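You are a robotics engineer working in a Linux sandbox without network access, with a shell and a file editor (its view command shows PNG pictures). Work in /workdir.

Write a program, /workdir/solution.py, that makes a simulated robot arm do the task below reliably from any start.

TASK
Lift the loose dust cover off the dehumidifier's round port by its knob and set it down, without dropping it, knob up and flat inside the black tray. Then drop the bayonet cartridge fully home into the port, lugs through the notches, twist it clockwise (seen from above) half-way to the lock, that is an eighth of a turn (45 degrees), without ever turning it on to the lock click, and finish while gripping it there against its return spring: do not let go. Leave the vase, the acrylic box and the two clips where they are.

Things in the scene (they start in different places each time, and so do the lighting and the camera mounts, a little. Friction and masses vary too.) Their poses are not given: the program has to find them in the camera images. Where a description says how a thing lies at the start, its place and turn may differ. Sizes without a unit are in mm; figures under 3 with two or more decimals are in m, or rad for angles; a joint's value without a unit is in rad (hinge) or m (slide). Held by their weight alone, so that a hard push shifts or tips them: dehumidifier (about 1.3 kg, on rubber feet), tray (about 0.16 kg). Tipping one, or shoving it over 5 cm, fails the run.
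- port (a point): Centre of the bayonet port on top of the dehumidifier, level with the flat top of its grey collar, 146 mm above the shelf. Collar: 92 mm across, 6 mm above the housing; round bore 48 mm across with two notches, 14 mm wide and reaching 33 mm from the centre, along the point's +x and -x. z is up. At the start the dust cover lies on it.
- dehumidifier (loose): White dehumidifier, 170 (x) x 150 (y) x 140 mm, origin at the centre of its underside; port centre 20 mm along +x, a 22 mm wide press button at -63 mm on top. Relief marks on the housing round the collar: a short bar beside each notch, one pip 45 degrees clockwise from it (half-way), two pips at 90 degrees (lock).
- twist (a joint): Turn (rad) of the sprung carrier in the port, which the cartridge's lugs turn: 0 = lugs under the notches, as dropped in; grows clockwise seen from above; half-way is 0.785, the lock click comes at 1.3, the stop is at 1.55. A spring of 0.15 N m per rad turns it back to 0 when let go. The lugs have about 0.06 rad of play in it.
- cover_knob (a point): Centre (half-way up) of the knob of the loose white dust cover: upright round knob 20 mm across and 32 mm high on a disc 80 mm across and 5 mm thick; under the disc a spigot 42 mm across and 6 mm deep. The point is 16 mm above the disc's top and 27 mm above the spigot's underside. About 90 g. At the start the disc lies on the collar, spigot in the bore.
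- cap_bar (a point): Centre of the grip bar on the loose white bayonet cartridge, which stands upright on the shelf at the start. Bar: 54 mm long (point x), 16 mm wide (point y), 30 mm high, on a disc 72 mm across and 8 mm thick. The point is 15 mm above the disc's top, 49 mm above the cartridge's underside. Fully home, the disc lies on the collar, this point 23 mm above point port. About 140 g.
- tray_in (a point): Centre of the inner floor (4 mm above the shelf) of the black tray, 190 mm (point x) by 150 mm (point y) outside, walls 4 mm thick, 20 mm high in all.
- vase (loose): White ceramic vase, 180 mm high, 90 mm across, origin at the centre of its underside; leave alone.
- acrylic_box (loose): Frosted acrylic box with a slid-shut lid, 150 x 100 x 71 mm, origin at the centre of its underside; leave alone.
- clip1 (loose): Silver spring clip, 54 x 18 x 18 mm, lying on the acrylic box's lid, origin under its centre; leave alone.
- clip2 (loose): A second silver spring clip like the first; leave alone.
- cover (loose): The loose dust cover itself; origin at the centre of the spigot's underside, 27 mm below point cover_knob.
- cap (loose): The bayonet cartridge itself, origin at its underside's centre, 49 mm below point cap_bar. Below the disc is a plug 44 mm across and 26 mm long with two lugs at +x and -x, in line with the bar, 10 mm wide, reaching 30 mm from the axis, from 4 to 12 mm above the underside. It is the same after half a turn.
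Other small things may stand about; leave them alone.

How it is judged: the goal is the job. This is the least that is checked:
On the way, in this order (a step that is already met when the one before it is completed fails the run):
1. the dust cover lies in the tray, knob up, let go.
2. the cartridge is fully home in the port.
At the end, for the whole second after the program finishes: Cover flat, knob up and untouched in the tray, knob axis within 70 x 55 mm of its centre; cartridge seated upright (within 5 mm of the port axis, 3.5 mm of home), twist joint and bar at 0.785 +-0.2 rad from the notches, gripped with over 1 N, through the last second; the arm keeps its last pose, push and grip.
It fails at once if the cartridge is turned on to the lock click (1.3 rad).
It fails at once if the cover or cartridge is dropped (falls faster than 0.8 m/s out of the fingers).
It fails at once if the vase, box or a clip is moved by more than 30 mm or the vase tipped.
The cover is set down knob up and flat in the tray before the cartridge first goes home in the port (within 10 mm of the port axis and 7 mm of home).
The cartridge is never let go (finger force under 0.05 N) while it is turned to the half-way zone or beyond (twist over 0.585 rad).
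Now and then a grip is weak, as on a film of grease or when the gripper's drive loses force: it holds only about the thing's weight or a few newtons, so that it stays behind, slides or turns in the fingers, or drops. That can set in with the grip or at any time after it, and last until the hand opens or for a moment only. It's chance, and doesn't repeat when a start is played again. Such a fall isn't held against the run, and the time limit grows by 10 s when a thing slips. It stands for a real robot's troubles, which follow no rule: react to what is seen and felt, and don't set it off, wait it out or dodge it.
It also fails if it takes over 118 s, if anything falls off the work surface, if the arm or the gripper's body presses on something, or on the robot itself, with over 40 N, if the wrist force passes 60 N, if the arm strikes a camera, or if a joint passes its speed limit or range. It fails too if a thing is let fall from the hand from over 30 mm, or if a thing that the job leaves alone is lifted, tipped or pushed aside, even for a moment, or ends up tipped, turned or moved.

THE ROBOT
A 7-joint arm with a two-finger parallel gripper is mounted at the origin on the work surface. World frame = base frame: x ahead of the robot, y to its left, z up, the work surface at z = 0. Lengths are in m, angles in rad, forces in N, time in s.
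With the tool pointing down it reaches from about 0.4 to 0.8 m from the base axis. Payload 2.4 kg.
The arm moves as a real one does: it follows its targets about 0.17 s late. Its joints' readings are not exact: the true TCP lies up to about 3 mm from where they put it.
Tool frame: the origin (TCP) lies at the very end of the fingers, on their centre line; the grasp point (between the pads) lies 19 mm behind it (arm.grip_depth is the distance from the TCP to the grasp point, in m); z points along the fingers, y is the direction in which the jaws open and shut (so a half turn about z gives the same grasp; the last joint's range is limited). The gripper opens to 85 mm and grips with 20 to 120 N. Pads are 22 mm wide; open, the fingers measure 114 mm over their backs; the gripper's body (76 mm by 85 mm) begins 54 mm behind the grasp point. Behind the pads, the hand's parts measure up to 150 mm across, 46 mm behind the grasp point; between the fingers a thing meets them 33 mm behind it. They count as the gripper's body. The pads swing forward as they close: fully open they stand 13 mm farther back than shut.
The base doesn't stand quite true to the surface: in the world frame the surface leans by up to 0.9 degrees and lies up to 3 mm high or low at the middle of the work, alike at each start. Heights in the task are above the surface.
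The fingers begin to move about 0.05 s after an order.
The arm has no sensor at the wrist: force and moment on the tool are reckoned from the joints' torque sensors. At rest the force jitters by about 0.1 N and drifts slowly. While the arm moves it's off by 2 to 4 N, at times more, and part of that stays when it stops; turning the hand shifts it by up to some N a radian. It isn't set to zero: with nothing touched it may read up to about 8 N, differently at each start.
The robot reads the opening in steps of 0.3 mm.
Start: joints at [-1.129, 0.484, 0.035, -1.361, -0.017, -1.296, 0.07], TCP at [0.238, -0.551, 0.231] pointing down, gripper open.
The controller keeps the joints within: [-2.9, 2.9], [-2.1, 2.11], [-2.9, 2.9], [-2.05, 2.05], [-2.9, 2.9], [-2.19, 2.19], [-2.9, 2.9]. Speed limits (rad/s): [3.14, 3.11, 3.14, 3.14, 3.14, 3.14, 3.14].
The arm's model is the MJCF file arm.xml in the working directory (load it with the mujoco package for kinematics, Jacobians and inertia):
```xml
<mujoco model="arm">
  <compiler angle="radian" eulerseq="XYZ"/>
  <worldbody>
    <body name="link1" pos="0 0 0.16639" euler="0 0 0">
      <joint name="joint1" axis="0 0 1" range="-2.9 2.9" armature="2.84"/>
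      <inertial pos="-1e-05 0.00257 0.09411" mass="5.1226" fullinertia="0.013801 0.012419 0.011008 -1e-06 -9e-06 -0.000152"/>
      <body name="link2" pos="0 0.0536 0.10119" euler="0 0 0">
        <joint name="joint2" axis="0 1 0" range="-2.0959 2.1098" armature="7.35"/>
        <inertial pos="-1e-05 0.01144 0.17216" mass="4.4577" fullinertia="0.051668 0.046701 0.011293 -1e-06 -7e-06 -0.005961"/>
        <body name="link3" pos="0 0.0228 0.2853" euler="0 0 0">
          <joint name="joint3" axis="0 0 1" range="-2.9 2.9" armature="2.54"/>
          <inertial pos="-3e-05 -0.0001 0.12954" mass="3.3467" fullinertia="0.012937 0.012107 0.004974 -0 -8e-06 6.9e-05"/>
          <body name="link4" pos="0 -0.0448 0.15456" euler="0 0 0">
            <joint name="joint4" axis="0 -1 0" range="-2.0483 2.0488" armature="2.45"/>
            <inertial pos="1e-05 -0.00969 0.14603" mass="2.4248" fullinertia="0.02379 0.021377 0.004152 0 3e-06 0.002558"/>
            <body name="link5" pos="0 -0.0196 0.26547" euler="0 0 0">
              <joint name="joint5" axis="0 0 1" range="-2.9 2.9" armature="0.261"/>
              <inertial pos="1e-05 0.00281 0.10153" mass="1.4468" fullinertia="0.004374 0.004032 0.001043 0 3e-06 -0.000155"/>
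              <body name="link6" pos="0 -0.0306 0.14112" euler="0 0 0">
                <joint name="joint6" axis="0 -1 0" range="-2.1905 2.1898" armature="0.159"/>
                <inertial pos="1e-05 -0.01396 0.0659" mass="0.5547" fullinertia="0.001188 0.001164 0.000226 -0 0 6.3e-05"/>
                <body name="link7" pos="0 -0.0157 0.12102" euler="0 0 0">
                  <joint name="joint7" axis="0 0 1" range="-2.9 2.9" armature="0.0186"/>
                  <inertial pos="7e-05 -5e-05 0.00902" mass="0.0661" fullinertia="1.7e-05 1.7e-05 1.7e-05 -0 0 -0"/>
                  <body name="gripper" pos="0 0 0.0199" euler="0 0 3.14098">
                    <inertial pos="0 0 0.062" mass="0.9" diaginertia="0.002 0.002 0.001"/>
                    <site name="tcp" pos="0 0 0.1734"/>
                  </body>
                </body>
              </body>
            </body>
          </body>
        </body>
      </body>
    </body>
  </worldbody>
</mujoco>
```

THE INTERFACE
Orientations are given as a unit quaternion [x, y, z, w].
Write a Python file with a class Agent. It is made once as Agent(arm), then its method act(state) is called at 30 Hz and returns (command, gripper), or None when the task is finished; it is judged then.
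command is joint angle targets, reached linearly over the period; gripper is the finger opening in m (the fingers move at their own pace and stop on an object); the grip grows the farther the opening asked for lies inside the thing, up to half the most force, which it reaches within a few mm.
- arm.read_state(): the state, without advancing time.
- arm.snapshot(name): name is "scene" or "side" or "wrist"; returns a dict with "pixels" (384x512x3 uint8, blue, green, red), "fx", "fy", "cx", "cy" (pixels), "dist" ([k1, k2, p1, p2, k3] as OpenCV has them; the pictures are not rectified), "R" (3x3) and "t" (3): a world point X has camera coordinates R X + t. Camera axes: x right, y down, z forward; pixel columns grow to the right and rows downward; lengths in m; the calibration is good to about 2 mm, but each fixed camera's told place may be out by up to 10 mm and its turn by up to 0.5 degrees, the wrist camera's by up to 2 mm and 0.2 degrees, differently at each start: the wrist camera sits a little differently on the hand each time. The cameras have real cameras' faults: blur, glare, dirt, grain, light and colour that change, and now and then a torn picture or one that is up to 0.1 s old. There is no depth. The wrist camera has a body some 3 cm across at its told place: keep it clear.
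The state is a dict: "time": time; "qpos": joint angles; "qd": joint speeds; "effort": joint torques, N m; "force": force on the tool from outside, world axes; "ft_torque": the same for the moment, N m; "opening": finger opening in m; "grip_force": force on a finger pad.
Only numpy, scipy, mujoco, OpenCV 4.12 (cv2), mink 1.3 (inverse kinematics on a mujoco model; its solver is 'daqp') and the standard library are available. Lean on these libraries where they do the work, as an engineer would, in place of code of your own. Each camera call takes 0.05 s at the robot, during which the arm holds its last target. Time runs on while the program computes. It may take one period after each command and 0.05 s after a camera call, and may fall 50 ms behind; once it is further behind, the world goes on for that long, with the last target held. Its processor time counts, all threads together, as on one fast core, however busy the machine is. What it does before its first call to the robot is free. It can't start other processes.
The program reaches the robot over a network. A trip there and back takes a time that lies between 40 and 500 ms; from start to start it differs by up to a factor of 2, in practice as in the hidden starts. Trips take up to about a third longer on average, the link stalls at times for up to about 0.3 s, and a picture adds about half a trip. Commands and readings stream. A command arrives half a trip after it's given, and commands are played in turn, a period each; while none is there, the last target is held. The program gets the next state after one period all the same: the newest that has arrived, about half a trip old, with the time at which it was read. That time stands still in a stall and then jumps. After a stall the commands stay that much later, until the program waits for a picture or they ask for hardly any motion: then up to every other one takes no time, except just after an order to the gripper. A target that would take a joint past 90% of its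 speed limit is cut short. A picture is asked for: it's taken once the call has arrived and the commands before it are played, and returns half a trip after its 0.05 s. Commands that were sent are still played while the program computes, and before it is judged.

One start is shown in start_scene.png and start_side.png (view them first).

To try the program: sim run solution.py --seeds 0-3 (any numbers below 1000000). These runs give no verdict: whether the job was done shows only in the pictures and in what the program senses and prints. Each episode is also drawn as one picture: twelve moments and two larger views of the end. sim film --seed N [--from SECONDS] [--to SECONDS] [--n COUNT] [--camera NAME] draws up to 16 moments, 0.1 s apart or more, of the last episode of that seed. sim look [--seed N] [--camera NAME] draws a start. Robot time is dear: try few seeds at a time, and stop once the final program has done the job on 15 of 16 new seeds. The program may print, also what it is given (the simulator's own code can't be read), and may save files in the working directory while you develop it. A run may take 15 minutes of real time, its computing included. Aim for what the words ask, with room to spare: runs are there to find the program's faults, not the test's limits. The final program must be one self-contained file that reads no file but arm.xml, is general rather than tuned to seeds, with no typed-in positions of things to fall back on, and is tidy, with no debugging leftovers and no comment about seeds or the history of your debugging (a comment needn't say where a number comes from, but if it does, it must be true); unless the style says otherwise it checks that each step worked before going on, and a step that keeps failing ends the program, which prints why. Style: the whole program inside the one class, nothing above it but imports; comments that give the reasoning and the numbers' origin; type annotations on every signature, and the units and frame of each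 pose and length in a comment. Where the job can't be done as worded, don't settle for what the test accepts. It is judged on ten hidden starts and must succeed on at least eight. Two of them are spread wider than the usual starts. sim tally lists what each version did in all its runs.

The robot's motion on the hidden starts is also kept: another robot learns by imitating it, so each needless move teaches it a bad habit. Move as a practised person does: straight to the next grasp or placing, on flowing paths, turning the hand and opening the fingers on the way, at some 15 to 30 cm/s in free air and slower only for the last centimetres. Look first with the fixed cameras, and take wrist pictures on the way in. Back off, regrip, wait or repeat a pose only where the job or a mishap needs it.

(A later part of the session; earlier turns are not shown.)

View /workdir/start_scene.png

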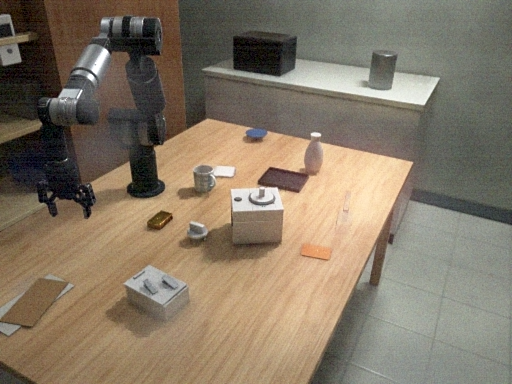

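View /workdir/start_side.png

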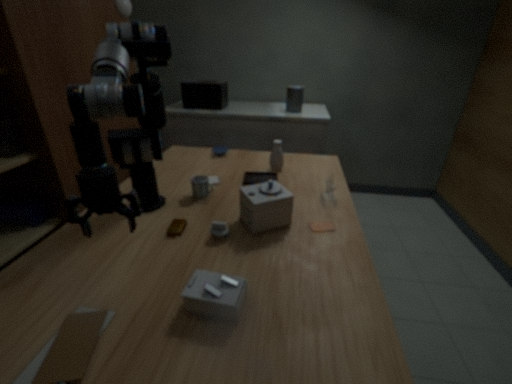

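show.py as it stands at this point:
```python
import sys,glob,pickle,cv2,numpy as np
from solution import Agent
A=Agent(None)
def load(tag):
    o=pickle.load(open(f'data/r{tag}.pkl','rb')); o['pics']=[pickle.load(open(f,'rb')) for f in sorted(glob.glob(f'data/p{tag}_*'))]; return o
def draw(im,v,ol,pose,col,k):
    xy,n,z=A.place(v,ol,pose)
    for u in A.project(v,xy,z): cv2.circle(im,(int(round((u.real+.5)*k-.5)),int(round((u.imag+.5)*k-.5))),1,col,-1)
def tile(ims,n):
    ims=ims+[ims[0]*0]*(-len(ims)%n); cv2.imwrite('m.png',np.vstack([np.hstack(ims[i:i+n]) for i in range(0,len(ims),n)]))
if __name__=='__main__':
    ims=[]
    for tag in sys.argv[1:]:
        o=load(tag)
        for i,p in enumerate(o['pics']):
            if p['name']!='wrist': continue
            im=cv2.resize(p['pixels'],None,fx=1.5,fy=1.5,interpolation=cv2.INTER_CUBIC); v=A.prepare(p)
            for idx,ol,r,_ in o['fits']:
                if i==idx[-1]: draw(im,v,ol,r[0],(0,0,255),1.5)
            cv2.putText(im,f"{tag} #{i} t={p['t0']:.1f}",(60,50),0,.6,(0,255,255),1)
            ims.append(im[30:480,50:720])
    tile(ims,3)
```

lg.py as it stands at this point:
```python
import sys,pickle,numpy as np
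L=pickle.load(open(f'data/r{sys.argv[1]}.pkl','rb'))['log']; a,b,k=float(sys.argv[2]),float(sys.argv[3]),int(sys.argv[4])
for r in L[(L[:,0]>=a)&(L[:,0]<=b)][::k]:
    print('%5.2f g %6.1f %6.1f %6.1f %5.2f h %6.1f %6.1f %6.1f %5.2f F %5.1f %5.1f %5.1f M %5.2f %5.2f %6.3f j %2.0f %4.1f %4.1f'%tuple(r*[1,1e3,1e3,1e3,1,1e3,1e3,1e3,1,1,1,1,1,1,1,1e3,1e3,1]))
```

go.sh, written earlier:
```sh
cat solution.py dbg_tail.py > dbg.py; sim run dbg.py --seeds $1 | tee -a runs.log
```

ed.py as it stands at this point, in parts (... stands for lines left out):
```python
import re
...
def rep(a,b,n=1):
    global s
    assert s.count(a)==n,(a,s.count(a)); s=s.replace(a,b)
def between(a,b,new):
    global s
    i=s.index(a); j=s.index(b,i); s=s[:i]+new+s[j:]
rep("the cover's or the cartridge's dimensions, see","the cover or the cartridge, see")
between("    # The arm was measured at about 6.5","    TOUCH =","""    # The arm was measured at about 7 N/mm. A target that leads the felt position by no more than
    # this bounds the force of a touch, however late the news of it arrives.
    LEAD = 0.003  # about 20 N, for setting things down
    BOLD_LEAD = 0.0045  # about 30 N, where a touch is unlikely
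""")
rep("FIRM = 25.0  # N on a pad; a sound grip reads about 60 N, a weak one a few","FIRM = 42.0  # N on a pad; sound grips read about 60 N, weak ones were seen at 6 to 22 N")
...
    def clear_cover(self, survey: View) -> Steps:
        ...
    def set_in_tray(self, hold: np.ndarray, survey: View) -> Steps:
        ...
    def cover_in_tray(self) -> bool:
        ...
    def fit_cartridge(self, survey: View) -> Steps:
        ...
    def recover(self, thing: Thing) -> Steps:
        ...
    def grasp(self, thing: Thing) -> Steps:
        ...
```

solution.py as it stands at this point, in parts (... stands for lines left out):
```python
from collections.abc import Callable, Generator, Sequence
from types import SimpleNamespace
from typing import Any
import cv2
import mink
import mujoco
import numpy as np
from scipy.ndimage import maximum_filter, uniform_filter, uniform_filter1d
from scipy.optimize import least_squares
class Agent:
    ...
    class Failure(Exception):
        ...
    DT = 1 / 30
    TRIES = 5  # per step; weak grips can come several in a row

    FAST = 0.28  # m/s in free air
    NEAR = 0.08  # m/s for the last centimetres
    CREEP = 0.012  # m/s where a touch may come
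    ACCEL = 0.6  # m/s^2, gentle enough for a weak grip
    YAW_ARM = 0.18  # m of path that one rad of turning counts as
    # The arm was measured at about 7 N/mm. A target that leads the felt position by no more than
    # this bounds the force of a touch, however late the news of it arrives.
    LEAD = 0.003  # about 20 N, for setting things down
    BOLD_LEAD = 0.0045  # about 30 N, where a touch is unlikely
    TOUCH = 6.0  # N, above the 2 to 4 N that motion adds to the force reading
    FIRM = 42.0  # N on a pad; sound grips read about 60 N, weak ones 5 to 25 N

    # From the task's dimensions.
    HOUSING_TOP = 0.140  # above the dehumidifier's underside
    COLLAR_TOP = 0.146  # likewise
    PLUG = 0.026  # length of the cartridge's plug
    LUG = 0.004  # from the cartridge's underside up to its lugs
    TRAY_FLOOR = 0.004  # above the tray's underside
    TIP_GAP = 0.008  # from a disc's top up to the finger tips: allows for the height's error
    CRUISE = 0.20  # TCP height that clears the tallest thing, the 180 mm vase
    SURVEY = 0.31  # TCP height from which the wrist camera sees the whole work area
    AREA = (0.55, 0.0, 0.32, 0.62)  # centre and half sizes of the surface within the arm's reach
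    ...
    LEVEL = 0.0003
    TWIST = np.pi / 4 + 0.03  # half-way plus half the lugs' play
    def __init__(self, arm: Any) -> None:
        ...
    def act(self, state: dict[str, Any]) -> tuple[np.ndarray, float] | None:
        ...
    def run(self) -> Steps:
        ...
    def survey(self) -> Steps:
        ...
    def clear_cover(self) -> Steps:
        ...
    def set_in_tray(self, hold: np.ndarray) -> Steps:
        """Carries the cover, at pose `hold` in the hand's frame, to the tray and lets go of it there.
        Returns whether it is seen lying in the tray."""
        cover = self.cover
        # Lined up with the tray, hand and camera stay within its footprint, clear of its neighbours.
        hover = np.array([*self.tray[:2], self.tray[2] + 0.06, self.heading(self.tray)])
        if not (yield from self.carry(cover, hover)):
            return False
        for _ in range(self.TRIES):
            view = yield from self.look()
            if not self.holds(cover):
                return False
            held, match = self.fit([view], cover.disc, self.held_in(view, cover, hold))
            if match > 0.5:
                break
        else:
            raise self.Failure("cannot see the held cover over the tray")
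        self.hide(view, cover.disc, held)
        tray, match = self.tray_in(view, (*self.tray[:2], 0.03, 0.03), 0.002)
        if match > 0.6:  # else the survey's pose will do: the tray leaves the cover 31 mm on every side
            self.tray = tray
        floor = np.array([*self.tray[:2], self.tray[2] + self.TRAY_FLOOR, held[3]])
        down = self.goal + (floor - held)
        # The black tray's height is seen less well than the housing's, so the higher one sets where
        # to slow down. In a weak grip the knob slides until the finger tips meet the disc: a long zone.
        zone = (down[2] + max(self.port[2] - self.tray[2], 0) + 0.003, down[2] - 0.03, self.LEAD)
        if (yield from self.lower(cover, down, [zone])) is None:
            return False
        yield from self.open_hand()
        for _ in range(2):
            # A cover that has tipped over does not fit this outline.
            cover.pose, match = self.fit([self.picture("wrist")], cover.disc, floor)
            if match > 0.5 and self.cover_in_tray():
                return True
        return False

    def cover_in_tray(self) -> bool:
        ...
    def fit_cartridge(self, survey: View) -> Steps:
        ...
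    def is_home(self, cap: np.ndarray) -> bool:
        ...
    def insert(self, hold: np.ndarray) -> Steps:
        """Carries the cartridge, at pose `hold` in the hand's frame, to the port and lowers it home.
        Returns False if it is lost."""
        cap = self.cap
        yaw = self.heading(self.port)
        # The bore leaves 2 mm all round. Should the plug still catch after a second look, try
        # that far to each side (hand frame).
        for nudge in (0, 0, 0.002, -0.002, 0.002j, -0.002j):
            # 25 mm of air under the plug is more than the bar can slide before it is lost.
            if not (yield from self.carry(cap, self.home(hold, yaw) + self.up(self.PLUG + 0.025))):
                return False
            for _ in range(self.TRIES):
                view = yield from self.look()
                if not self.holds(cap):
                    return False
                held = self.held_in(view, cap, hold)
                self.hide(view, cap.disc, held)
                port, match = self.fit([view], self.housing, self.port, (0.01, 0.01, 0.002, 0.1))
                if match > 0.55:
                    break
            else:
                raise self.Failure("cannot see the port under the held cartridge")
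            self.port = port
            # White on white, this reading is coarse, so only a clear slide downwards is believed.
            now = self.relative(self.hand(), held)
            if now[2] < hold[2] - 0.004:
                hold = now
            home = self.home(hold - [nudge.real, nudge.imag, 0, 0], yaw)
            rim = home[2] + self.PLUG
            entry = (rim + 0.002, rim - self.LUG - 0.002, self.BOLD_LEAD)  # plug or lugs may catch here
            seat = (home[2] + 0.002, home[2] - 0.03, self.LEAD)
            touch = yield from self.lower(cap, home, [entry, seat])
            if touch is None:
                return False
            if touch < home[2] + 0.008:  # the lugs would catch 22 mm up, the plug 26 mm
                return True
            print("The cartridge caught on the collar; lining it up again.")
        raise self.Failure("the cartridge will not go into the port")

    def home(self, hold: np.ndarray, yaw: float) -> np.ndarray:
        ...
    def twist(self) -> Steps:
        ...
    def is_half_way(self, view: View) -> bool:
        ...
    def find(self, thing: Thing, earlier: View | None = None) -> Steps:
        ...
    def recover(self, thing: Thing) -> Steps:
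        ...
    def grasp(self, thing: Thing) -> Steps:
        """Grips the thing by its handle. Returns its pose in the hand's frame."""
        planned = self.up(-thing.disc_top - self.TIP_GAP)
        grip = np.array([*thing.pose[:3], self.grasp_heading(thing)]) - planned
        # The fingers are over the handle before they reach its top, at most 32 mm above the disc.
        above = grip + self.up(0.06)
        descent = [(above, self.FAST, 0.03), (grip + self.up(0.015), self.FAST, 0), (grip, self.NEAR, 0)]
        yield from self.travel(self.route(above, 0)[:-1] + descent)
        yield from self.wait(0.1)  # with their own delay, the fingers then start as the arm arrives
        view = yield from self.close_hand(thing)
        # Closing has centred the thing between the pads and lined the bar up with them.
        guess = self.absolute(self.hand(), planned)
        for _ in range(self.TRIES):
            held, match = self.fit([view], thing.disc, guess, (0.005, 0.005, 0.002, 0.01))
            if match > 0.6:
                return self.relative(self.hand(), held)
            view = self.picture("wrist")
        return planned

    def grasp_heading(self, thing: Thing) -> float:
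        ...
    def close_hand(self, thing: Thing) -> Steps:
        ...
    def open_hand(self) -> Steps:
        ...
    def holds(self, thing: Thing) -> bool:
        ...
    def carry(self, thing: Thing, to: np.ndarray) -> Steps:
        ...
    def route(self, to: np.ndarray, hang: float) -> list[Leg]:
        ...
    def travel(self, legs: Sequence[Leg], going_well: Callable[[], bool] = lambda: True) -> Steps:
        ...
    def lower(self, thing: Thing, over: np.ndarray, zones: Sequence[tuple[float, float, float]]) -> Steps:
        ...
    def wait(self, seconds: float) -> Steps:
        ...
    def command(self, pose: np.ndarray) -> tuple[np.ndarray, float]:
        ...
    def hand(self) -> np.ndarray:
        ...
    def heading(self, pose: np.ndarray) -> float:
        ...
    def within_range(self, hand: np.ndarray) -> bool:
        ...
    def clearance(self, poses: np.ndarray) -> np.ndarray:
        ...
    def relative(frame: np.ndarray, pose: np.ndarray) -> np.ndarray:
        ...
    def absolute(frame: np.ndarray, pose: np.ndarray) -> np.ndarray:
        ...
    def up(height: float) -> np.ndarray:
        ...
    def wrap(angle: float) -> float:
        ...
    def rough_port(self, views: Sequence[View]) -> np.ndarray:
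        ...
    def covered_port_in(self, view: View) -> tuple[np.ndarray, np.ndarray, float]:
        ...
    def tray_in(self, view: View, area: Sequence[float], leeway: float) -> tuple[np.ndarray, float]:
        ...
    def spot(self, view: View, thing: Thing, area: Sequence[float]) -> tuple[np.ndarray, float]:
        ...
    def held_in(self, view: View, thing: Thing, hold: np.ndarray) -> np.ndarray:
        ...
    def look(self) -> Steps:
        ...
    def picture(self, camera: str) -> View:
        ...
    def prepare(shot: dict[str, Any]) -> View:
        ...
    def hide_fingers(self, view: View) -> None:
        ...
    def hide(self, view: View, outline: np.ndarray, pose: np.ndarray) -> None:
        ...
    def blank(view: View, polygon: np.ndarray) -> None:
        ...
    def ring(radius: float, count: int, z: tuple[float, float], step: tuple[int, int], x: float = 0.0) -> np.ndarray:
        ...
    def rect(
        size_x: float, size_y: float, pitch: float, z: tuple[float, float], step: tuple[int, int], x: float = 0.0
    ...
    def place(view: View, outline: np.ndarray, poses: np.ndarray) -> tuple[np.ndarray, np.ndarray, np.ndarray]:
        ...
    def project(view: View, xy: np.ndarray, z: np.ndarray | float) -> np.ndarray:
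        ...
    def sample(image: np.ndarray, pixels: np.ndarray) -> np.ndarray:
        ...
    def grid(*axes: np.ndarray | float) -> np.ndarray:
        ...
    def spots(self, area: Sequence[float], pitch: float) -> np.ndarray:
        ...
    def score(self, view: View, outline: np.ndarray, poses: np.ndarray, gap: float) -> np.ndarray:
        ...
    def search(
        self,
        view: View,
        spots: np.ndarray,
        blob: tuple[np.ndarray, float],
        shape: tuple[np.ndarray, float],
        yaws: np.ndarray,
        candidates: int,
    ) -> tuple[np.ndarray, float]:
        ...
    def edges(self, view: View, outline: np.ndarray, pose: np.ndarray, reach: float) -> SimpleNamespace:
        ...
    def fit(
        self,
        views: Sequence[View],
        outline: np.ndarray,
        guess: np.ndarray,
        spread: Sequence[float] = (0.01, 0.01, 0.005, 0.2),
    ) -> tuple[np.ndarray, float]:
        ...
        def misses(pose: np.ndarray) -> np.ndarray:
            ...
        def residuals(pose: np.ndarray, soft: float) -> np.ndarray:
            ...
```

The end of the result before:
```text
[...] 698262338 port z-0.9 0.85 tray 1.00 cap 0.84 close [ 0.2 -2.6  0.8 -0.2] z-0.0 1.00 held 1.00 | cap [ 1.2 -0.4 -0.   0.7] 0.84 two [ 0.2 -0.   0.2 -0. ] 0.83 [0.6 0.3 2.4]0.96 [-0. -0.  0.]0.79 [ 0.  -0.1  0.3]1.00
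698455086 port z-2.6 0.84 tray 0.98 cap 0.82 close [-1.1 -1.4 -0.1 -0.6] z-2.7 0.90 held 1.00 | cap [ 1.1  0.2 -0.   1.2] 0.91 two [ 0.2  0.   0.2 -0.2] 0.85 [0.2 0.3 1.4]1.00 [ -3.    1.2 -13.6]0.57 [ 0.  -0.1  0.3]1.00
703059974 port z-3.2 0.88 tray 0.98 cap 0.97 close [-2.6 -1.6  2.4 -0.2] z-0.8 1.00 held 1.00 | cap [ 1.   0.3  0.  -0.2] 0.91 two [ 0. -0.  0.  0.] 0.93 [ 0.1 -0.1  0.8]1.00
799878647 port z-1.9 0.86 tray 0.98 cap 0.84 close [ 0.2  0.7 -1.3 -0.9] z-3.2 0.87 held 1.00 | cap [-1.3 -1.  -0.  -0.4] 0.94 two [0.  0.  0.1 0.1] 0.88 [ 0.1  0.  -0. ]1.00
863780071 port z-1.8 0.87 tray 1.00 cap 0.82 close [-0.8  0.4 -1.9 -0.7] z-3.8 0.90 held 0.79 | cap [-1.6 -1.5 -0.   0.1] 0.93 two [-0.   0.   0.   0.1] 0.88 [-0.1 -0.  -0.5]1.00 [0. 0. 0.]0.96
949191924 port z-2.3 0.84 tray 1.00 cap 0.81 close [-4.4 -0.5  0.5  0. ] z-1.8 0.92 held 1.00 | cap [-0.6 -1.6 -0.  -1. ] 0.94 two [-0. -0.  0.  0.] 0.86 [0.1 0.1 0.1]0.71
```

```bash
cd /workdir; python - <<'E'
s=open('solution.py').read()
a="""(0.005, 0.005, 0.002, 0.01))
            if match > 0.6:"""
assert a in s
open('solution.py','w').write(s.replace(a,a.replace("0.6:","0.5:  # the hand's shadow may hide the disc's front")))
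E
cat > off6.py <<'E'
from show import *
np.set_printoptions(precision=1,suppress=True,linewidth=220)
for tag,i,t in [('863780071',4,'cover'),('863780071',12,'cap'),('689496806',4,'cover'),('689496806',12,'cap'),('689496806',19,'cap'),('000259412',4,'cover'),('799878647',4,'cover')]:
    o=load(tag); p=o['pics'][i]; A.state=p['st']; v=A.prepare(p); A.hide_fingers(v); A.port=p['port']; A.cap.pose=A.cover.pose=np.zeros(4)
    A.tray=[x for x in o['fits'] if len(x[1])==46][0][2][0]
    r,m=A.spot(v,getattr(A,t),(*p['goal'][:2],.1,.1)); nxt=[x for x in o['fits'] if x[0][0]>i and len(x[1])==40][0]
    print(tag,t,r*1e3,round(m,2),nxt[2][0]*1e3)
E
python off6.py; awk 'length>120' solution.py; sh go.sh 118
```

```text
863780071 cover [660.2  47.  133.4  48.7] 0.81 [661.   45.2 142.1 399.5]
863780071 cap [699.   98.1 142.3 660.5] 0.85 [699.4  96.3 143.2 633.5]
689496806 cover [458.   54.3 139.9  -0. ] 0.94 [457.6  53.7 139.6  17.2]
689496806 cap [ 412.6 -365.9   -0.2 1327.5] 0.91 [ 413.  -365.4   -1.6 1307.9]
689496806 cap [ 456.7   52.8  119.5 2759.8] 0.96 [ 456.2   52.3  118.9 -382. ]
000259412 cover [ 571.  -171.    -1.7   63.9] 0.94 [ 569.8 -171.8   -1.9 -261.9]
799878647 cover [715.   60.7 136.9   0. ] 0.98 [714.7  59.2 137.5  42. ]
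seed 118: ran (29.23 s, 0.17 s of it while the program computed)
  peaks (forces smoothed over 0.04 s; joint_speed as a share of its limit): {'wrist_N': 35.54, 'joint_speed': 0.26}
  printed:
    TAG 209675136
    4.5 tray_in n46 #[2] [390.17 391.31  -4.08   0.16] 0.78 
    4.5 spot n68 #[2] [ 484.42 -395.86   -4.08    2.2 ] 0.76 
       gap 0.0
    7.1 grasp n40 #[3] [676.55  55.99 136.49  -0.  ] 1.00 [ -0.6   0.1 -19.3]
       slide 0.0 grip 59
    11.9 TOUCH 3.9
    17.0 find n68 #[2, 6] [ 484.65 -396.08   -4.08    2.2 ] 0.82 
       gap 0.415
    19.2 grasp n40 #[7] [ 485.53 -397.46   -3.94   -0.94] 0.79 [  1.1  -0.1 -42.7]
       slide 3.0 grip 60
    22.6 insert n92 #[8] [675.81  56.04  -4.61  -0.34] 0.84 [  -0.1    0.1 -214.8]
    25.9 TOUCH -0.3
       slide 2.5 grip 60
    27.8 is_half_way n40 #[9] [675.54  57.54 115.22  -1.15] 1.00 [ -0.2   0.2 -42.6]
    27.8 is_half_way n92 #[9] [676.54  55.97  -3.2   -0.35] 0.73 [   1.7    0.5 -161.1]
    Done: cover in the tray, cartridge held half-way to the lock.
seed 118 drawn, picture: /workdir/pics/film_42_118.png
1 run
```

```bash
cd /workdir; python lg.py 209675136 11.3 12.9 2; python lg.py 209675136 17 20.6 4;  python lg.py 209675136 25.6 26.6 2
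```

View /workdir/pics/film_42_118.png

```text
11.32 g  390.1  389.6   19.6  0.16 h  389.8  389.5   36.6  0.16 F  -0.2   1.6   3.3 M -1.31 -0.35  0.097 j 10 18.2 58.6
11.38 g  390.1  389.6   18.8  0.16 h  390.1  389.7   36.4  0.16 F  -0.2   1.3   3.1 M -1.16 -0.32  0.051 j 10 18.2 58.6
11.43 g  390.1  389.6   18.0  0.16 h  390.4  389.9   35.8  0.16 F  -0.2   1.5   3.1 M -1.15 -0.32  0.056 j 10 18.2 58.6
11.52 g  390.1  389.6   17.2  0.16 h  390.4  389.9   33.1  0.16 F   0.2   1.7   3.2 M -1.24 -0.32  0.133 j 10 18.2 58.6
11.57 g  390.1  389.6   16.8  0.16 h  390.3  389.7   30.6  0.16 F  -0.1   1.1   2.8 M -1.15 -0.31  0.075 j 10 18.2 58.6
11.64 g  390.1  389.6   16.7  0.16 h  390.2  389.5   27.9  0.16 F   0.1   1.5   2.9 M -1.19 -0.31  0.123 j 10 18.2 58.6
11.71 g  390.1  389.6   16.7  0.16 h  390.1  389.4   25.4  0.16 F   0.1   1.7   2.7 M -1.14 -0.27  0.162 j 10 18.2 58.6
11.78 g  390.1  389.6   16.7  0.16 h  390.1  389.4   23.3  0.16 F   0.3   1.9   3.4 M -1.34 -0.31  0.239 j 10 18.2 58.6
11.84 g  390.1  389.6   16.7  0.16 h  390.1  389.5   21.6  0.16 F   0.5   2.0   2.7 M -1.16 -0.23  0.300 j 10 18.2 58.6
11.91 g  390.1  389.6   21.3  0.16 h  390.1  389.5   20.5  0.16 F  -2.2   0.2  19.6 M -1.40  0.26  0.335 j 10 18.2 60.3
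11.97 g  390.1  389.6   21.3  0.16 h  390.1  389.5   20.5  0.16 F  -4.0   0.1  24.4 M -1.55  0.58  0.322 j 44 18.2 60.8
12.03 g  390.1  389.6   21.3  0.16 h  390.2  389.5   20.5  0.16 F  -5.2  -0.9  27.9 M -1.72  0.80  0.308 j 44 18.2 61.0
12.12 g  390.1  389.6   21.3  0.16 h  390.2  389.5   20.4  0.16 F  -7.1  -2.2  36.1 M -1.93  1.17  0.312 j 44 18.2 61.9
12.17 g  390.1  389.6   21.3  0.16 h  390.2  389.5   20.4  0.16 F  -7.7  -2.6  38.1 M -2.02  1.27  0.324 j 44 18.2 62.1
12.68 g  390.1  389.6   21.5  0.16 h  390.0  389.1   20.4  0.16 F   0.4   1.1   2.5 M -0.74 -0.15  0.207 j 44 43.8  0.0
12.74 g  390.1  389.6   22.9  0.16 h  390.0  389.1   20.6  0.16 F   0.5   1.3   2.2 M -0.71 -0.13  0.218 j 44 43.8  0.0
12.81 g  390.1  389.6   26.9  0.16 h  390.1  389.1   20.8  0.16 F   0.6   1.6   2.3 M -0.67 -0.10  0.249 j 44 43.8  0.0
12.89 g  390.1  389.6   33.5  0.16 h  390.1  389.2   21.0  0.16 F   0.6   1.3   1.9 M -0.64 -0.09  0.260 j 44 43.8  0.0
17.02 g  484.4 -395.9  199.7 -0.94 h  484.5 -395.1  200.5 -0.94 F  -0.0   3.1   2.2 M -0.65  0.37 -0.591 j 44 43.8  0.0
17.09 g  484.4 -395.9  194.4 -0.94 h  484.6 -395.2  200.4 -0.94 F  -0.3   2.7   2.0 M -0.62  0.35 -0.576 j 44 43.8  0.0
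17.29 g  484.5 -395.9  178.4 -0.94 h  484.5 -395.6  200.2 -0.94 F  -0.2   2.5   2.3 M -0.64  0.39 -0.538 j 44 43.8  0.0
17.39 g  484.5 -396.0  151.8 -0.94 h  484.4 -395.7  200.0 -0.94 F  -0.2   2.4   2.3 M -0.65  0.41 -0.525 j 44 43.8  0.0
17.56 g  484.6 -396.0  116.1 -0.94 h  485.4 -396.5  196.2 -0.94 F  -0.0   1.7   3.6 M -0.67  0.53 -0.323 j 44 43.8  0.0
17.68 g  484.6 -396.1   83.3 -0.94 h  485.2 -396.3  183.5 -0.94 F   1.1   1.4   3.7 M -0.71  0.74 -0.041 j 44 43.8  0.0
17.82 g  484.6 -396.1   61.0 -0.94 h  485.2 -396.3  158.0 -0.94 F   1.2   0.1   4.1 M -0.66  0.80  0.216 j 44 43.8  0.0
17.91 g  484.6 -396.1   48.2 -0.94 h  485.2 -396.3  138.1 -0.94 F   1.0   1.1   4.2 M -0.78  0.79 -0.044 j 44 43.8  0.0
18.07 g  484.6 -396.1   39.3 -0.94 h  484.6 -395.8   95.2 -0.94 F   0.7   0.6   3.0 M -0.71  0.77  0.059 j 44 43.8  0.0
18.22 g  484.6 -396.1   37.9 -0.94 h  484.0 -395.5   67.5 -0.94 F   1.2   0.7   3.0 M -0.73  0.81  0.107 j 44 43.8  0.0
18.30 g  484.6 -396.1   37.9 -0.94 h  484.1 -395.4   56.9 -0.94 F   1.2   0.3   3.4 M -0.76  0.87  0.160 j  6 43.8  0.0
18.49 g  484.6 -396.1   37.9 -0.94 h  484.6 -396.1   42.6 -0.94 F   0.8   1.6   3.1 M -0.79  0.73 -0.193 j  6 43.8  0.0
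18.62 g  484.6 -396.1   37.9 -0.94 h  484.6 -396.1   38.9 -0.94 F   0.1   1.6   3.0 M -0.75  0.64 -0.270 j  6 43.8  0.0
18.74 g  484.6 -396.1   37.9 -0.94 h  484.8 -396.3   38.6 -0.94 F  -0.2   1.7   3.0 M -0.72  0.56 -0.375 j  6 28.2  0.0
19.28 g  484.6 -396.1   39.5 -0.94 h  485.0 -396.5   38.7 -0.94 F   0.6   2.7  11.3 M -0.49  0.43 -0.365 j  6 14.7 61.4
19.43 g  484.6 -396.1   50.1 -0.94 h  485.0 -396.5   38.7 -0.94 F   0.7   2.6  11.4 M -0.48  0.43 -0.355 j  6 14.7 61.4
19.54 g  485.1 -395.0   71.3 -0.94 h  485.0 -396.5   38.7 -0.94 F   0.8   2.7  11.5 M -0.48  0.43 -0.357 j  6 14.7 61.4
19.68 g  490.8 -381.5   94.0 -0.92 h  484.7 -396.3   38.8 -0.94 F  -0.0   1.8   0.1 M -0.64  0.49 -0.345 j  6 14.7 60.0
19.82 g  501.8 -355.5  114.5 -0.88 h  482.6 -394.8   46.1 -0.94 F   0.5   1.0  -1.9 M -0.22  0.25 -0.000 j  6 14.7 60.0
19.96 g  513.4 -328.0  135.9 -0.85 h  483.9 -395.0   66.7 -0.94 F  -1.3  -0.2  -1.4 M -0.20  0.03 -0.259 j  6 14.7 60.0
20.07 g  525.0 -300.5  157.4 -0.81 h  488.4 -387.0   87.6 -0.93 F   0.5  -1.4  -0.4 M -0.31  0.39  0.257 j  6 14.7 60.0
20.23 g  536.6 -273.0  178.8 -0.78 h  500.9 -361.3  112.2 -0.89 F  -0.1  -1.4   0.3 M -0.31  0.38  0.201 j  6 14.7 60.1
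20.34 g  548.4 -245.0  199.4 -0.74 h  510.8 -338.2  129.6 -0.86 F  -0.2  -1.4  -0.1 M -0.19  0.23  0.169 j  6 14.7 60.1
20.48 g  561.4 -214.3  214.5 -0.70 h  520.8 -309.8  149.9 -0.82 F   0.4  -1.3  -0.5 M -0.18  0.30  0.303 j  6 14.7 60.0
25.60 g  674.9   56.5  155.8 -0.34 h  674.9   56.8  157.8 -0.34 F   0.9   1.4   3.1 M -0.80  0.24  0.113 j  6 14.7 60.4
25.62 g  674.9   56.5  155.1 -0.34 h  674.9   56.8  157.7 -0.34 F   0.3   1.5   4.6 M -0.74  0.36  0.127 j  6 14.7 60.6
25.69 g  674.9   56.5  154.8 -0.34 h  674.9   56.8  157.7 -0.34 F   0.1   1.5   4.8 M -0.76  0.46  0.140 j  6 14.7 60.6
25.79 g  674.9   56.5  154.7 -0.34 h  675.0   56.8  157.7 -0.34 F  -0.4   1.4   6.1 M -0.73  0.51  0.104 j  6 14.7 60.8
25.87 g  674.9   56.5  154.7 -0.34 h  675.0   56.8  157.7 -0.34 F  -0.7   1.5   7.4 M -0.72  0.58  0.107 j  6 14.7 60.9
25.90 g  674.9   56.5  158.5 -0.34 h  675.0   56.8  157.7 -0.34 F  -1.0   1.5   8.7 M -0.72  0.64  0.101 j  6 14.7 61.1
25.99 g  674.9   56.5  158.5 -0.36 h  675.0   56.7  157.7 -0.34 F  -2.1   1.7  13.4 M -0.73  0.89  0.102 j  6 14.7 61.7
26.05 g  674.9   56.5  158.5 -0.37 h  675.1   56.8  157.6 -0.34 F  -3.0   2.3  16.2 M -0.61  1.07  0.105 j  6 14.7 62.0
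26.10 g  674.9   56.5  158.5 -0.41 h  675.1   56.8  157.6 -0.34 F  -3.7   2.2  18.3 M -0.59  1.20  0.118 j  6 14.7 62.3
26.18 g  674.9   56.5  158.5 -0.46 h  675.1   56.8  157.6 -0.34 F  -4.3   2.3  20.0 M -0.59  1.33  0.125 j  6 15.0 62.6
26.23 g  674.9   56.5  158.5 -0.52 h  675.1   56.8  157.6 -0.34 F  -4.4   2.2  20.3 M -0.58  1.35  0.126 j  6 15.0 62.7
26.30 g  674.9   56.5  158.5 -0.57 h  675.1   56.7  157.6 -0.34 F  -2.8   2.2  17.4 M -0.57  1.06  0.194 j  6 15.0 62.5
26.38 g  674.9   56.5  158.5 -0.63 h  675.0   56.8  157.7 -0.35 F  -0.4   2.0  12.2 M -0.54  0.63  0.263 j  6 14.7 61.8
26.47 g  674.9   56.5  158.5 -0.68 h  675.1   56.7  157.7 -0.36 F   0.5   1.5   8.5 M -0.75  0.42  0.168 j  6 14.7 61.2
26.52 g  674.9   56.5  158.5 -0.74 h  675.0   56.7  157.7 -0.39 F   0.3   1.0   7.9 M -0.96  0.46  0.161 j  6 14.7 61.0
26.60 g  674.9   56.5  158.5 -0.79 h  674.8   56.5  157.7 -0.43 F  -0.3   1.9   6.6 M -0.84  0.55  0.073 j  6 14.7 60.8
```

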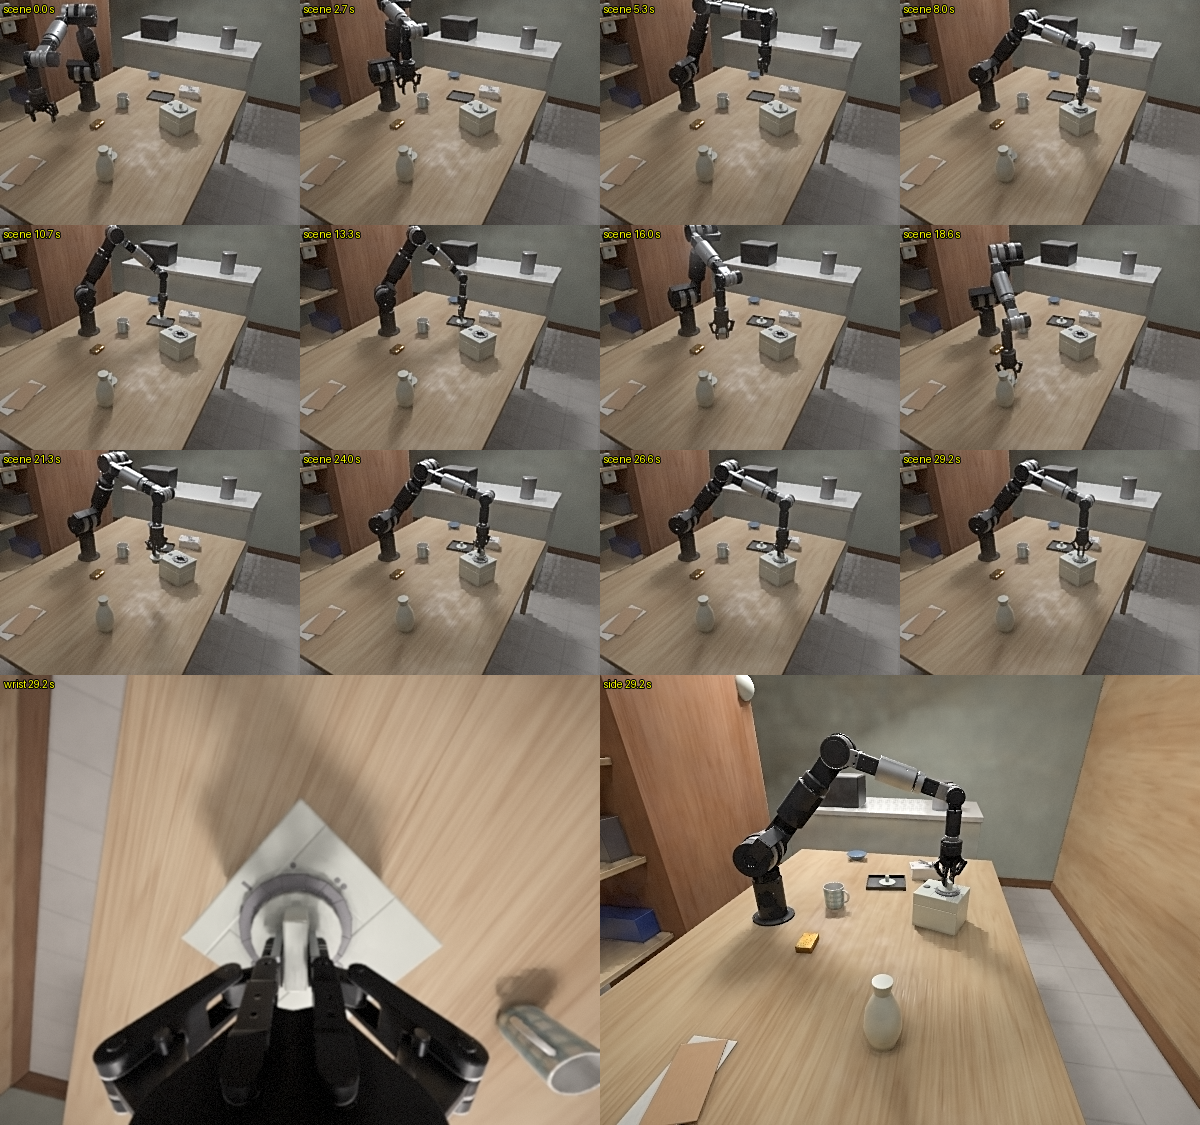

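```bash
cd /workdir; cat > ed9.py <<'E'
exec(open('ed.py').read().split('rep("the cover')[0])
rep("measured at about 7 N/mm. A target that leads the felt position by no more than\n    # this bounds","measured at 6 to 9 N/mm. A target that leads the felt position by no more than\n    # this bounds")
rep("LEAD = 0.003  # about 20 N,","LEAD = 0.003  # about 25 N,")
rep("BOLD_LEAD = 0.0045  # about 30 N,","BOLD_LEAD = 0.004  # about 35 N,")
rep("self.tray[2], 0) + 0.003,","self.tray[2], 0) + 0.005,")
rep("entry = (rim + 0.002,","entry = (rim + 0.003,")
rep("seat = (home[2] + 0.002,","seat = (home[2] + 0.003,")
open('solution.py','w').write(s)
E
python ed9.py; sim run solution.py --seeds 300-307 | tee final.log
```

```text
seed 300: ran (28.31 s, 0.27 s of it while the program computed)
  peaks (forces smoothed over 0.04 s; joint_speed as a share of its limit): {'wrist_N': 26.5, 'joint_speed': 0.26}
  printed:
    Done: cover in the tray, cartridge held half-way to the lock.
seed 301: ran (29.7 s, 0.2 s of it while the program computed)
  peaks (forces smoothed over 0.04 s; joint_speed as a share of its limit): {'wrist_N': 27.66, 'joint_speed': 0.41}
  printed:
    The grip is weak; gripping again.
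    Done: cover in the tray, cartridge held half-way to the lock.
seed 302: ran (26.65 s, 0.21 s of it while the program computed)
  peaks (forces smoothed over 0.04 s; joint_speed as a share of its limit): {'wrist_N': 16.35, 'joint_speed': 0.26}
  printed:
    Done: cover in the tray, cartridge held half-way to the lock.
seed 303: ran (27.55 s, 0.24 s of it while the program computed)
  peaks (forces smoothed over 0.04 s; joint_speed as a share of its limit): {'wrist_N': 20.28, 'joint_speed': 0.26}
  printed:
    Done: cover in the tray, cartridge held half-way to the lock.
seed 304: ran (28.42 s, 0.27 s of it while the program computed)
  peaks (forces smoothed over 0.04 s; joint_speed as a share of its limit): {'wrist_N': 14.69, 'joint_speed': 0.26}
  printed:
    Done: cover in the tray, cartridge held half-way to the lock.
seed 305: ran (26.23 s, 0.28 s of it while the program computed)
  peaks (forces smoothed over 0.04 s; joint_speed as a share of its limit): {'wrist_N': 16.86, 'joint_speed': 0.26}
  printed:
    Done: cover in the tray, cartridge held half-way to the lock.
seed 306: ran (28.63 s, 0.29 s of it while the program computed)
  peaks (forces smoothed over 0.04 s; joint_speed as a share of its limit): {'wrist_N': 26.56, 'joint_speed': 0.25}
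  printed:
    Done: cover in the tray, cartridge held half-way to the lock.
seed 307: ran (27.05 s, 0.33 s of it while the program computed)
  peaks (forces smoothed over 0.04 s; joint_speed as a share of its limit): {'wrist_N': 21.1, 'joint_speed': 0.26}
  printed:
    Done: cover in the tray, cartridge held half-way to the lock.
seed 300 drawn, picture: /workdir/pics/film_50_300.png
seed 301 drawn, picture: /workdir/pics/film_50_301.png
seed 302 drawn, picture: /workdir/pics/film_50_302.png
seed 303 drawn, picture: /workdir/pics/film_50_303.png
seed 304 drawn, picture: /workdir/pics/film_50_304.png
seed 305 drawn, picture: /workdir/pics/film_50_305.png
seed 306 drawn, picture: /workdir/pics/film_50_306.png
seed 307 drawn, picture: /workdir/pics/film_50_307.png
8 run
```

```bash
cd /workdir; sim run solution.py --seeds 308-315 | tee -a final.log; python - <<'E'
import cv2,re,numpy as np
fs=re.findall(r'picture: (\S+)',open('/workdir/final.log').read())
ims=[]
for f in fs:
    i=cv2.imread(f); w=i[760:1040,160:460]; s=i[800:1080,750:1050]; t=np.hstack([w,s]).copy(); cv2.putText(t,f[-7:-4],(5,20),0,.7,(0,0,255),2); ims.append(t)
ims+=[ims[0]*0]*2
cv2.imwrite('/workdir/m.png',np.vstack([np.hstack(ims[i:i+3]) for i in range(0,18,3)]))
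E
```

View /workdir/m.png

```text
seed 308: ran (26.67 s, 0.28 s of it while the program computed)
  peaks (forces smoothed over 0.04 s; joint_speed as a share of its limit): {'wrist_N': 22.73, 'joint_speed': 0.26}
  printed:
    Done: cover in the tray, cartridge held half-way to the lock.
seed 309: ran (27.9 s, 0.17 s of it while the program computed)
  peaks (forces smoothed over 0.04 s; joint_speed as a share of its limit): {'wrist_N': 17.28, 'joint_speed': 0.37}
  printed:
    Done: cover in the tray, cartridge held half-way to the lock.
seed 310: ran (27.37 s, 0.18 s of it while the program computed)
  peaks (forces smoothed over 0.04 s; joint_speed as a share of its limit): {'wrist_N': 16.89, 'joint_speed': 0.26}
  printed:
    Done: cover in the tray, cartridge held half-way to the lock.
seed 311: ran (27.87 s, 0.28 s of it while the program computed)
  peaks (forces smoothed over 0.04 s; joint_speed as a share of its limit): {'wrist_N': 33.08, 'joint_speed': 0.26}
  printed:
    Done: cover in the tray, cartridge held half-way to the lock.
seed 312: ran (28.64 s, 0.2 s of it while the program computed)
  peaks (forces smoothed over 0.04 s; joint_speed as a share of its limit): {'wrist_N': 20.69, 'joint_speed': 0.46}
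  printed:
    The grip is weak; gripping again.
    Done: cover in the tray, cartridge held half-way to the lock.
seed 313: ran (27.18 s, 0.21 s of it while the program computed)
  peaks (forces smoothed over 0.04 s; joint_speed as a share of its limit): {'wrist_N': 17.31, 'joint_speed': 0.32}
  printed:
    Done: cover in the tray, cartridge held half-way to the lock.
seed 314: ran (29.19 s, 0.19 s of it while the program computed)
  peaks (forces smoothed over 0.04 s; joint_speed as a share of its limit): {'wrist_N': 17.16, 'joint_speed': 0.33}
  printed:
    The grip is weak; gripping again.
    Done: cover in the tray, cartridge held half-way to the lock.
seed 315: ran (28.08 s, 0.25 s of it while the program computed)
  peaks (forces smoothed over 0.04 s; joint_speed as a share of its limit): {'wrist_N': 23.44, 'joint_speed': 0.29}
  printed:
    Done: cover in the tray, cartridge held half-way to the lock.
seed 308 drawn, picture: /workdir/pics/film_58_308.png
seed 309 drawn, picture: /workdir/pics/film_58_309.png
seed 310 drawn, picture: /workdir/pics/film_58_310.png
seed 311 drawn, picture: /workdir/pics/film_58_311.png
seed 312 drawn, picture: /workdir/pics/film_58_312.png
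seed 313 drawn, picture: /workdir/pics/film_58_313.png
seed 314 drawn, picture: /workdir/pics/film_58_314.png
seed 315 drawn, picture: /workdir/pics/film_58_315.png
8 run
```

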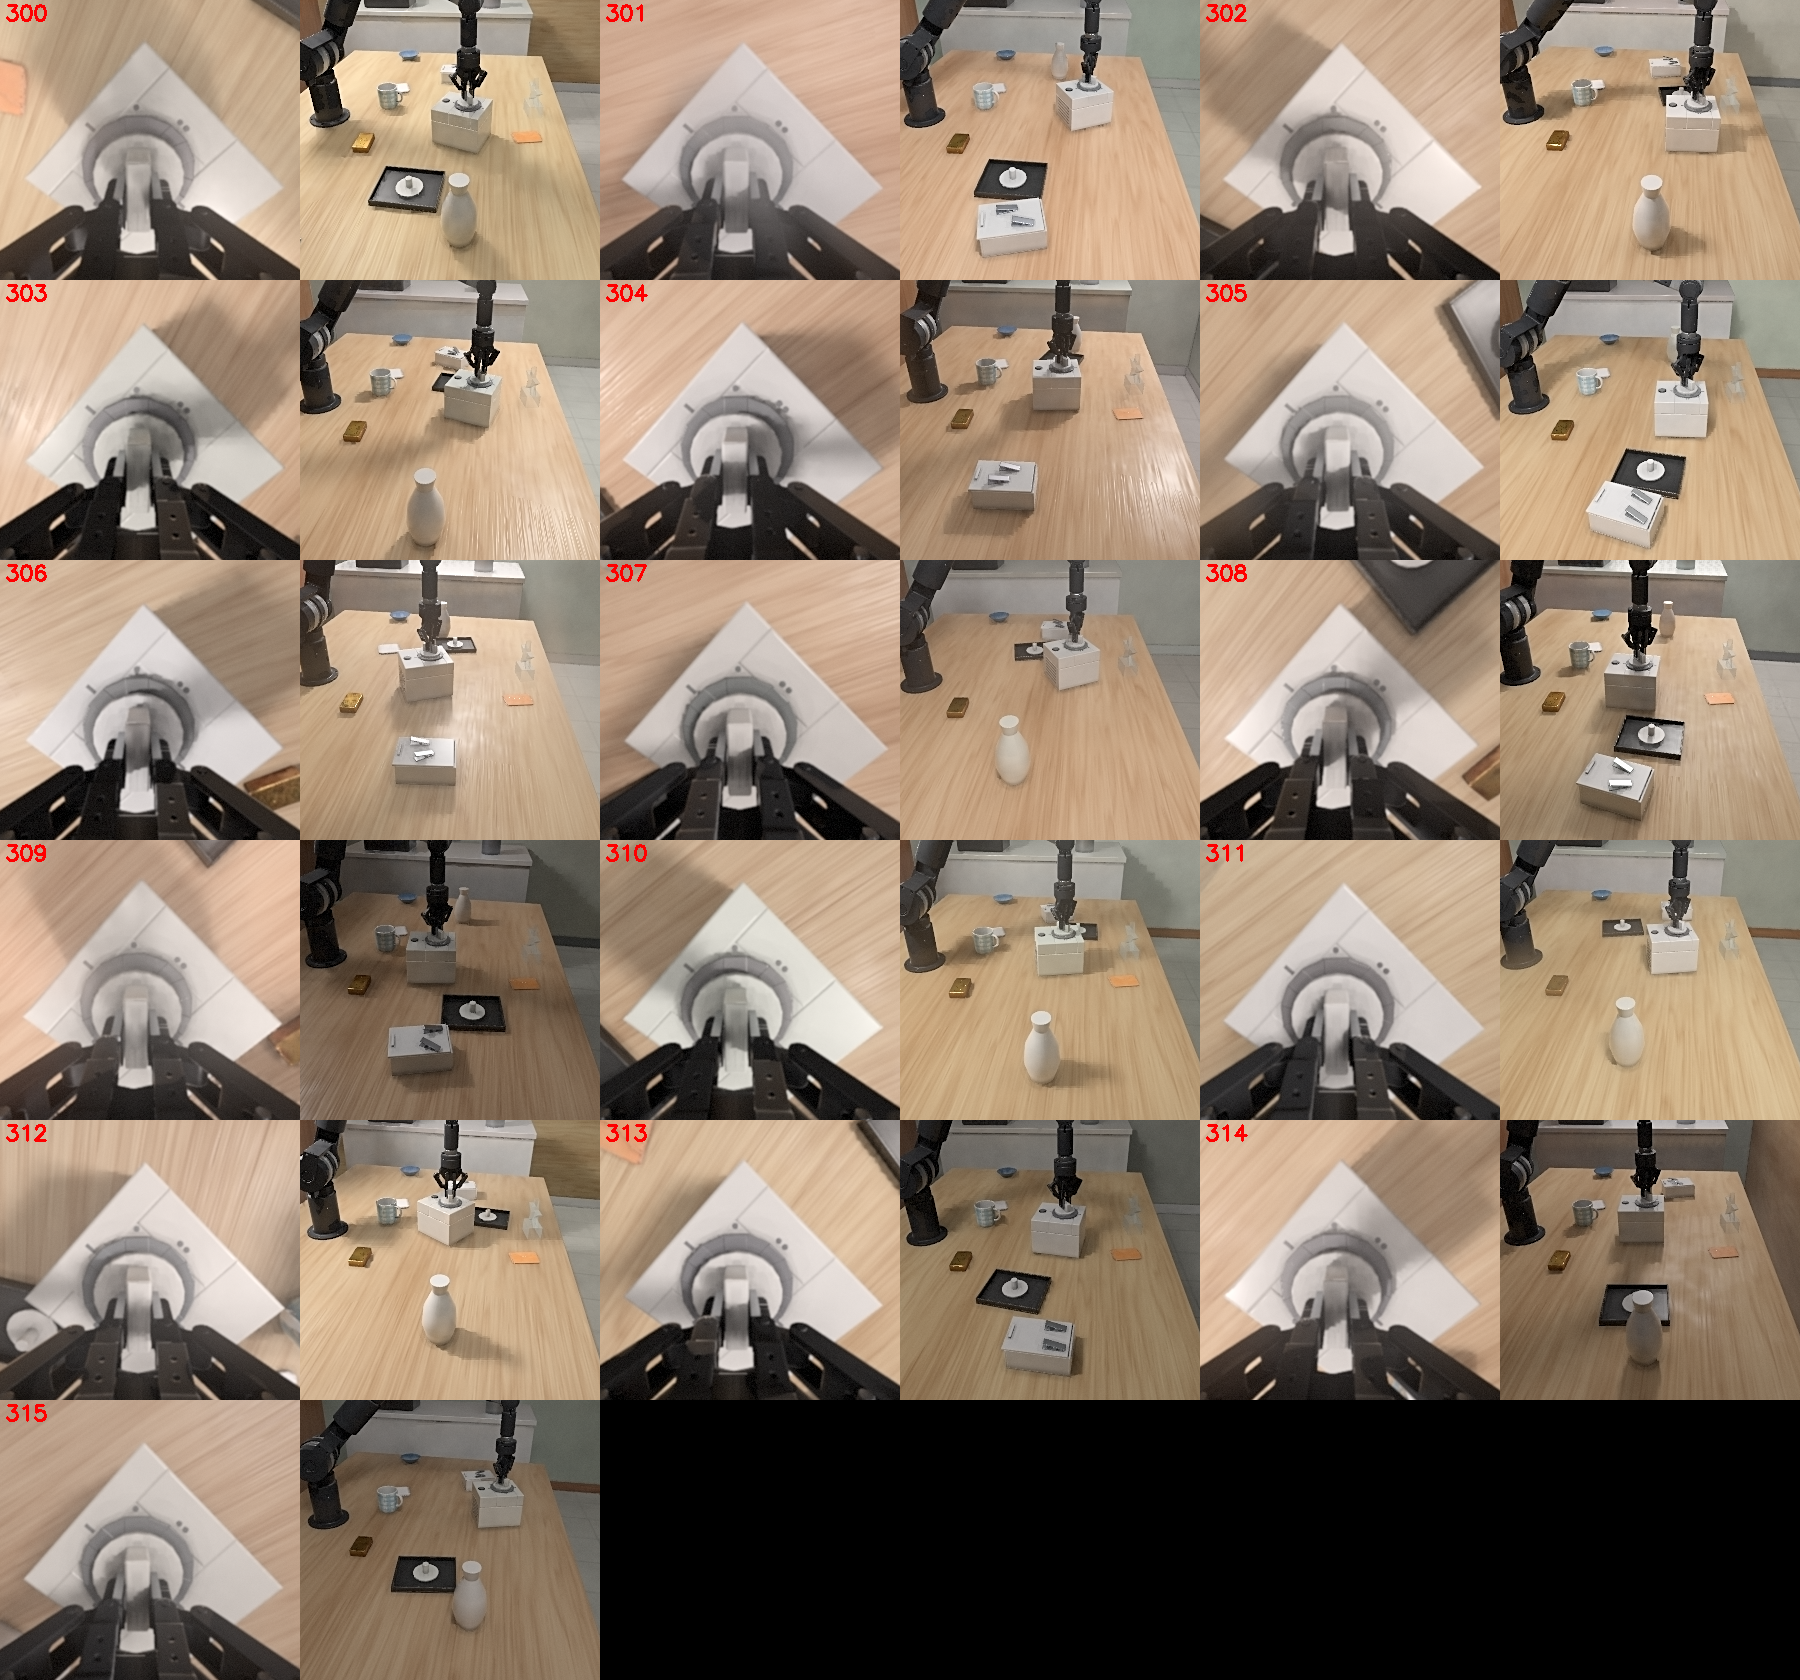

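```bash
cd /workdir; sim tally | tail -30; grep -niE "seed|debug|pickle|open\(" solution.py; mkdir -p dev; mv $(ls *.py *.sh *.log m*.png | grep -v '^solution.py$') data looks dev/; ls
```

```text
versions 1-2: 10 runs
version 3, dbg.py: 2 runs, on seeds 2-3; peak wrist force 62 N, highest fall 0 mm, largest shift of a thing to be left alone 0 mm
version 4, dbg.py: 4 runs, on seeds 2-5; peak wrist force 36 N, highest fall 0 mm, largest shift of a thing to be left alone 0 mm
version 5, dbg.py: 6 runs, on seeds 6-11; peak wrist force 2 N, highest fall 0 mm, largest shift of a thing to be left alone 0 mm
version 6, dbg.py: 6 runs, on seeds 6-11; peak wrist force 28 N, highest fall 0 mm, largest shift of a thing to be left alone 0 mm
version 7, injA.py: 1 runs, on seeds 12; peak wrist force 22 N, highest fall 0 mm, largest shift of a thing to be left alone 0 mm
version 8, injB.py: 1 runs, on seeds 13; peak wrist force 36 N, highest fall 3 mm, largest shift of a thing to be left alone 0 mm
version 9, injC.py: 1 runs, on seeds 9; peak wrist force 20 N, highest fall 2 mm, largest shift of a thing to be left alone 0 mm
version 10, solution.py: 4 runs, on seeds 200-203; peak wrist force 34 N, highest fall 0 mm, largest shift of a thing to be left alone 0 mm
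version 11, dbg.py: 2 runs, on seeds 200,202; peak wrist force 36 N, highest fall 0 mm, largest shift of a thing to be left alone 0 mm
version 12, dbg.py: 4 runs, on seeds 13,103,118,200; peak wrist force 23 N, highest fall 0 mm, largest shift of a thing to be left alone 0 mm
version 13, dbg.py: 1 runs, on seeds 118; peak wrist force 36 N, highest fall 0 mm, largest shift of a thing to be left alone 0 mm
version 14, solution.py as it stands: 16 runs, on seeds 300-315; peak wrist force 33 N, highest fall 0 mm, largest shift of a thing to be left alone 0 mm
arm.xml
dev
pics
solution.py
start_scene.png
start_side.png
```

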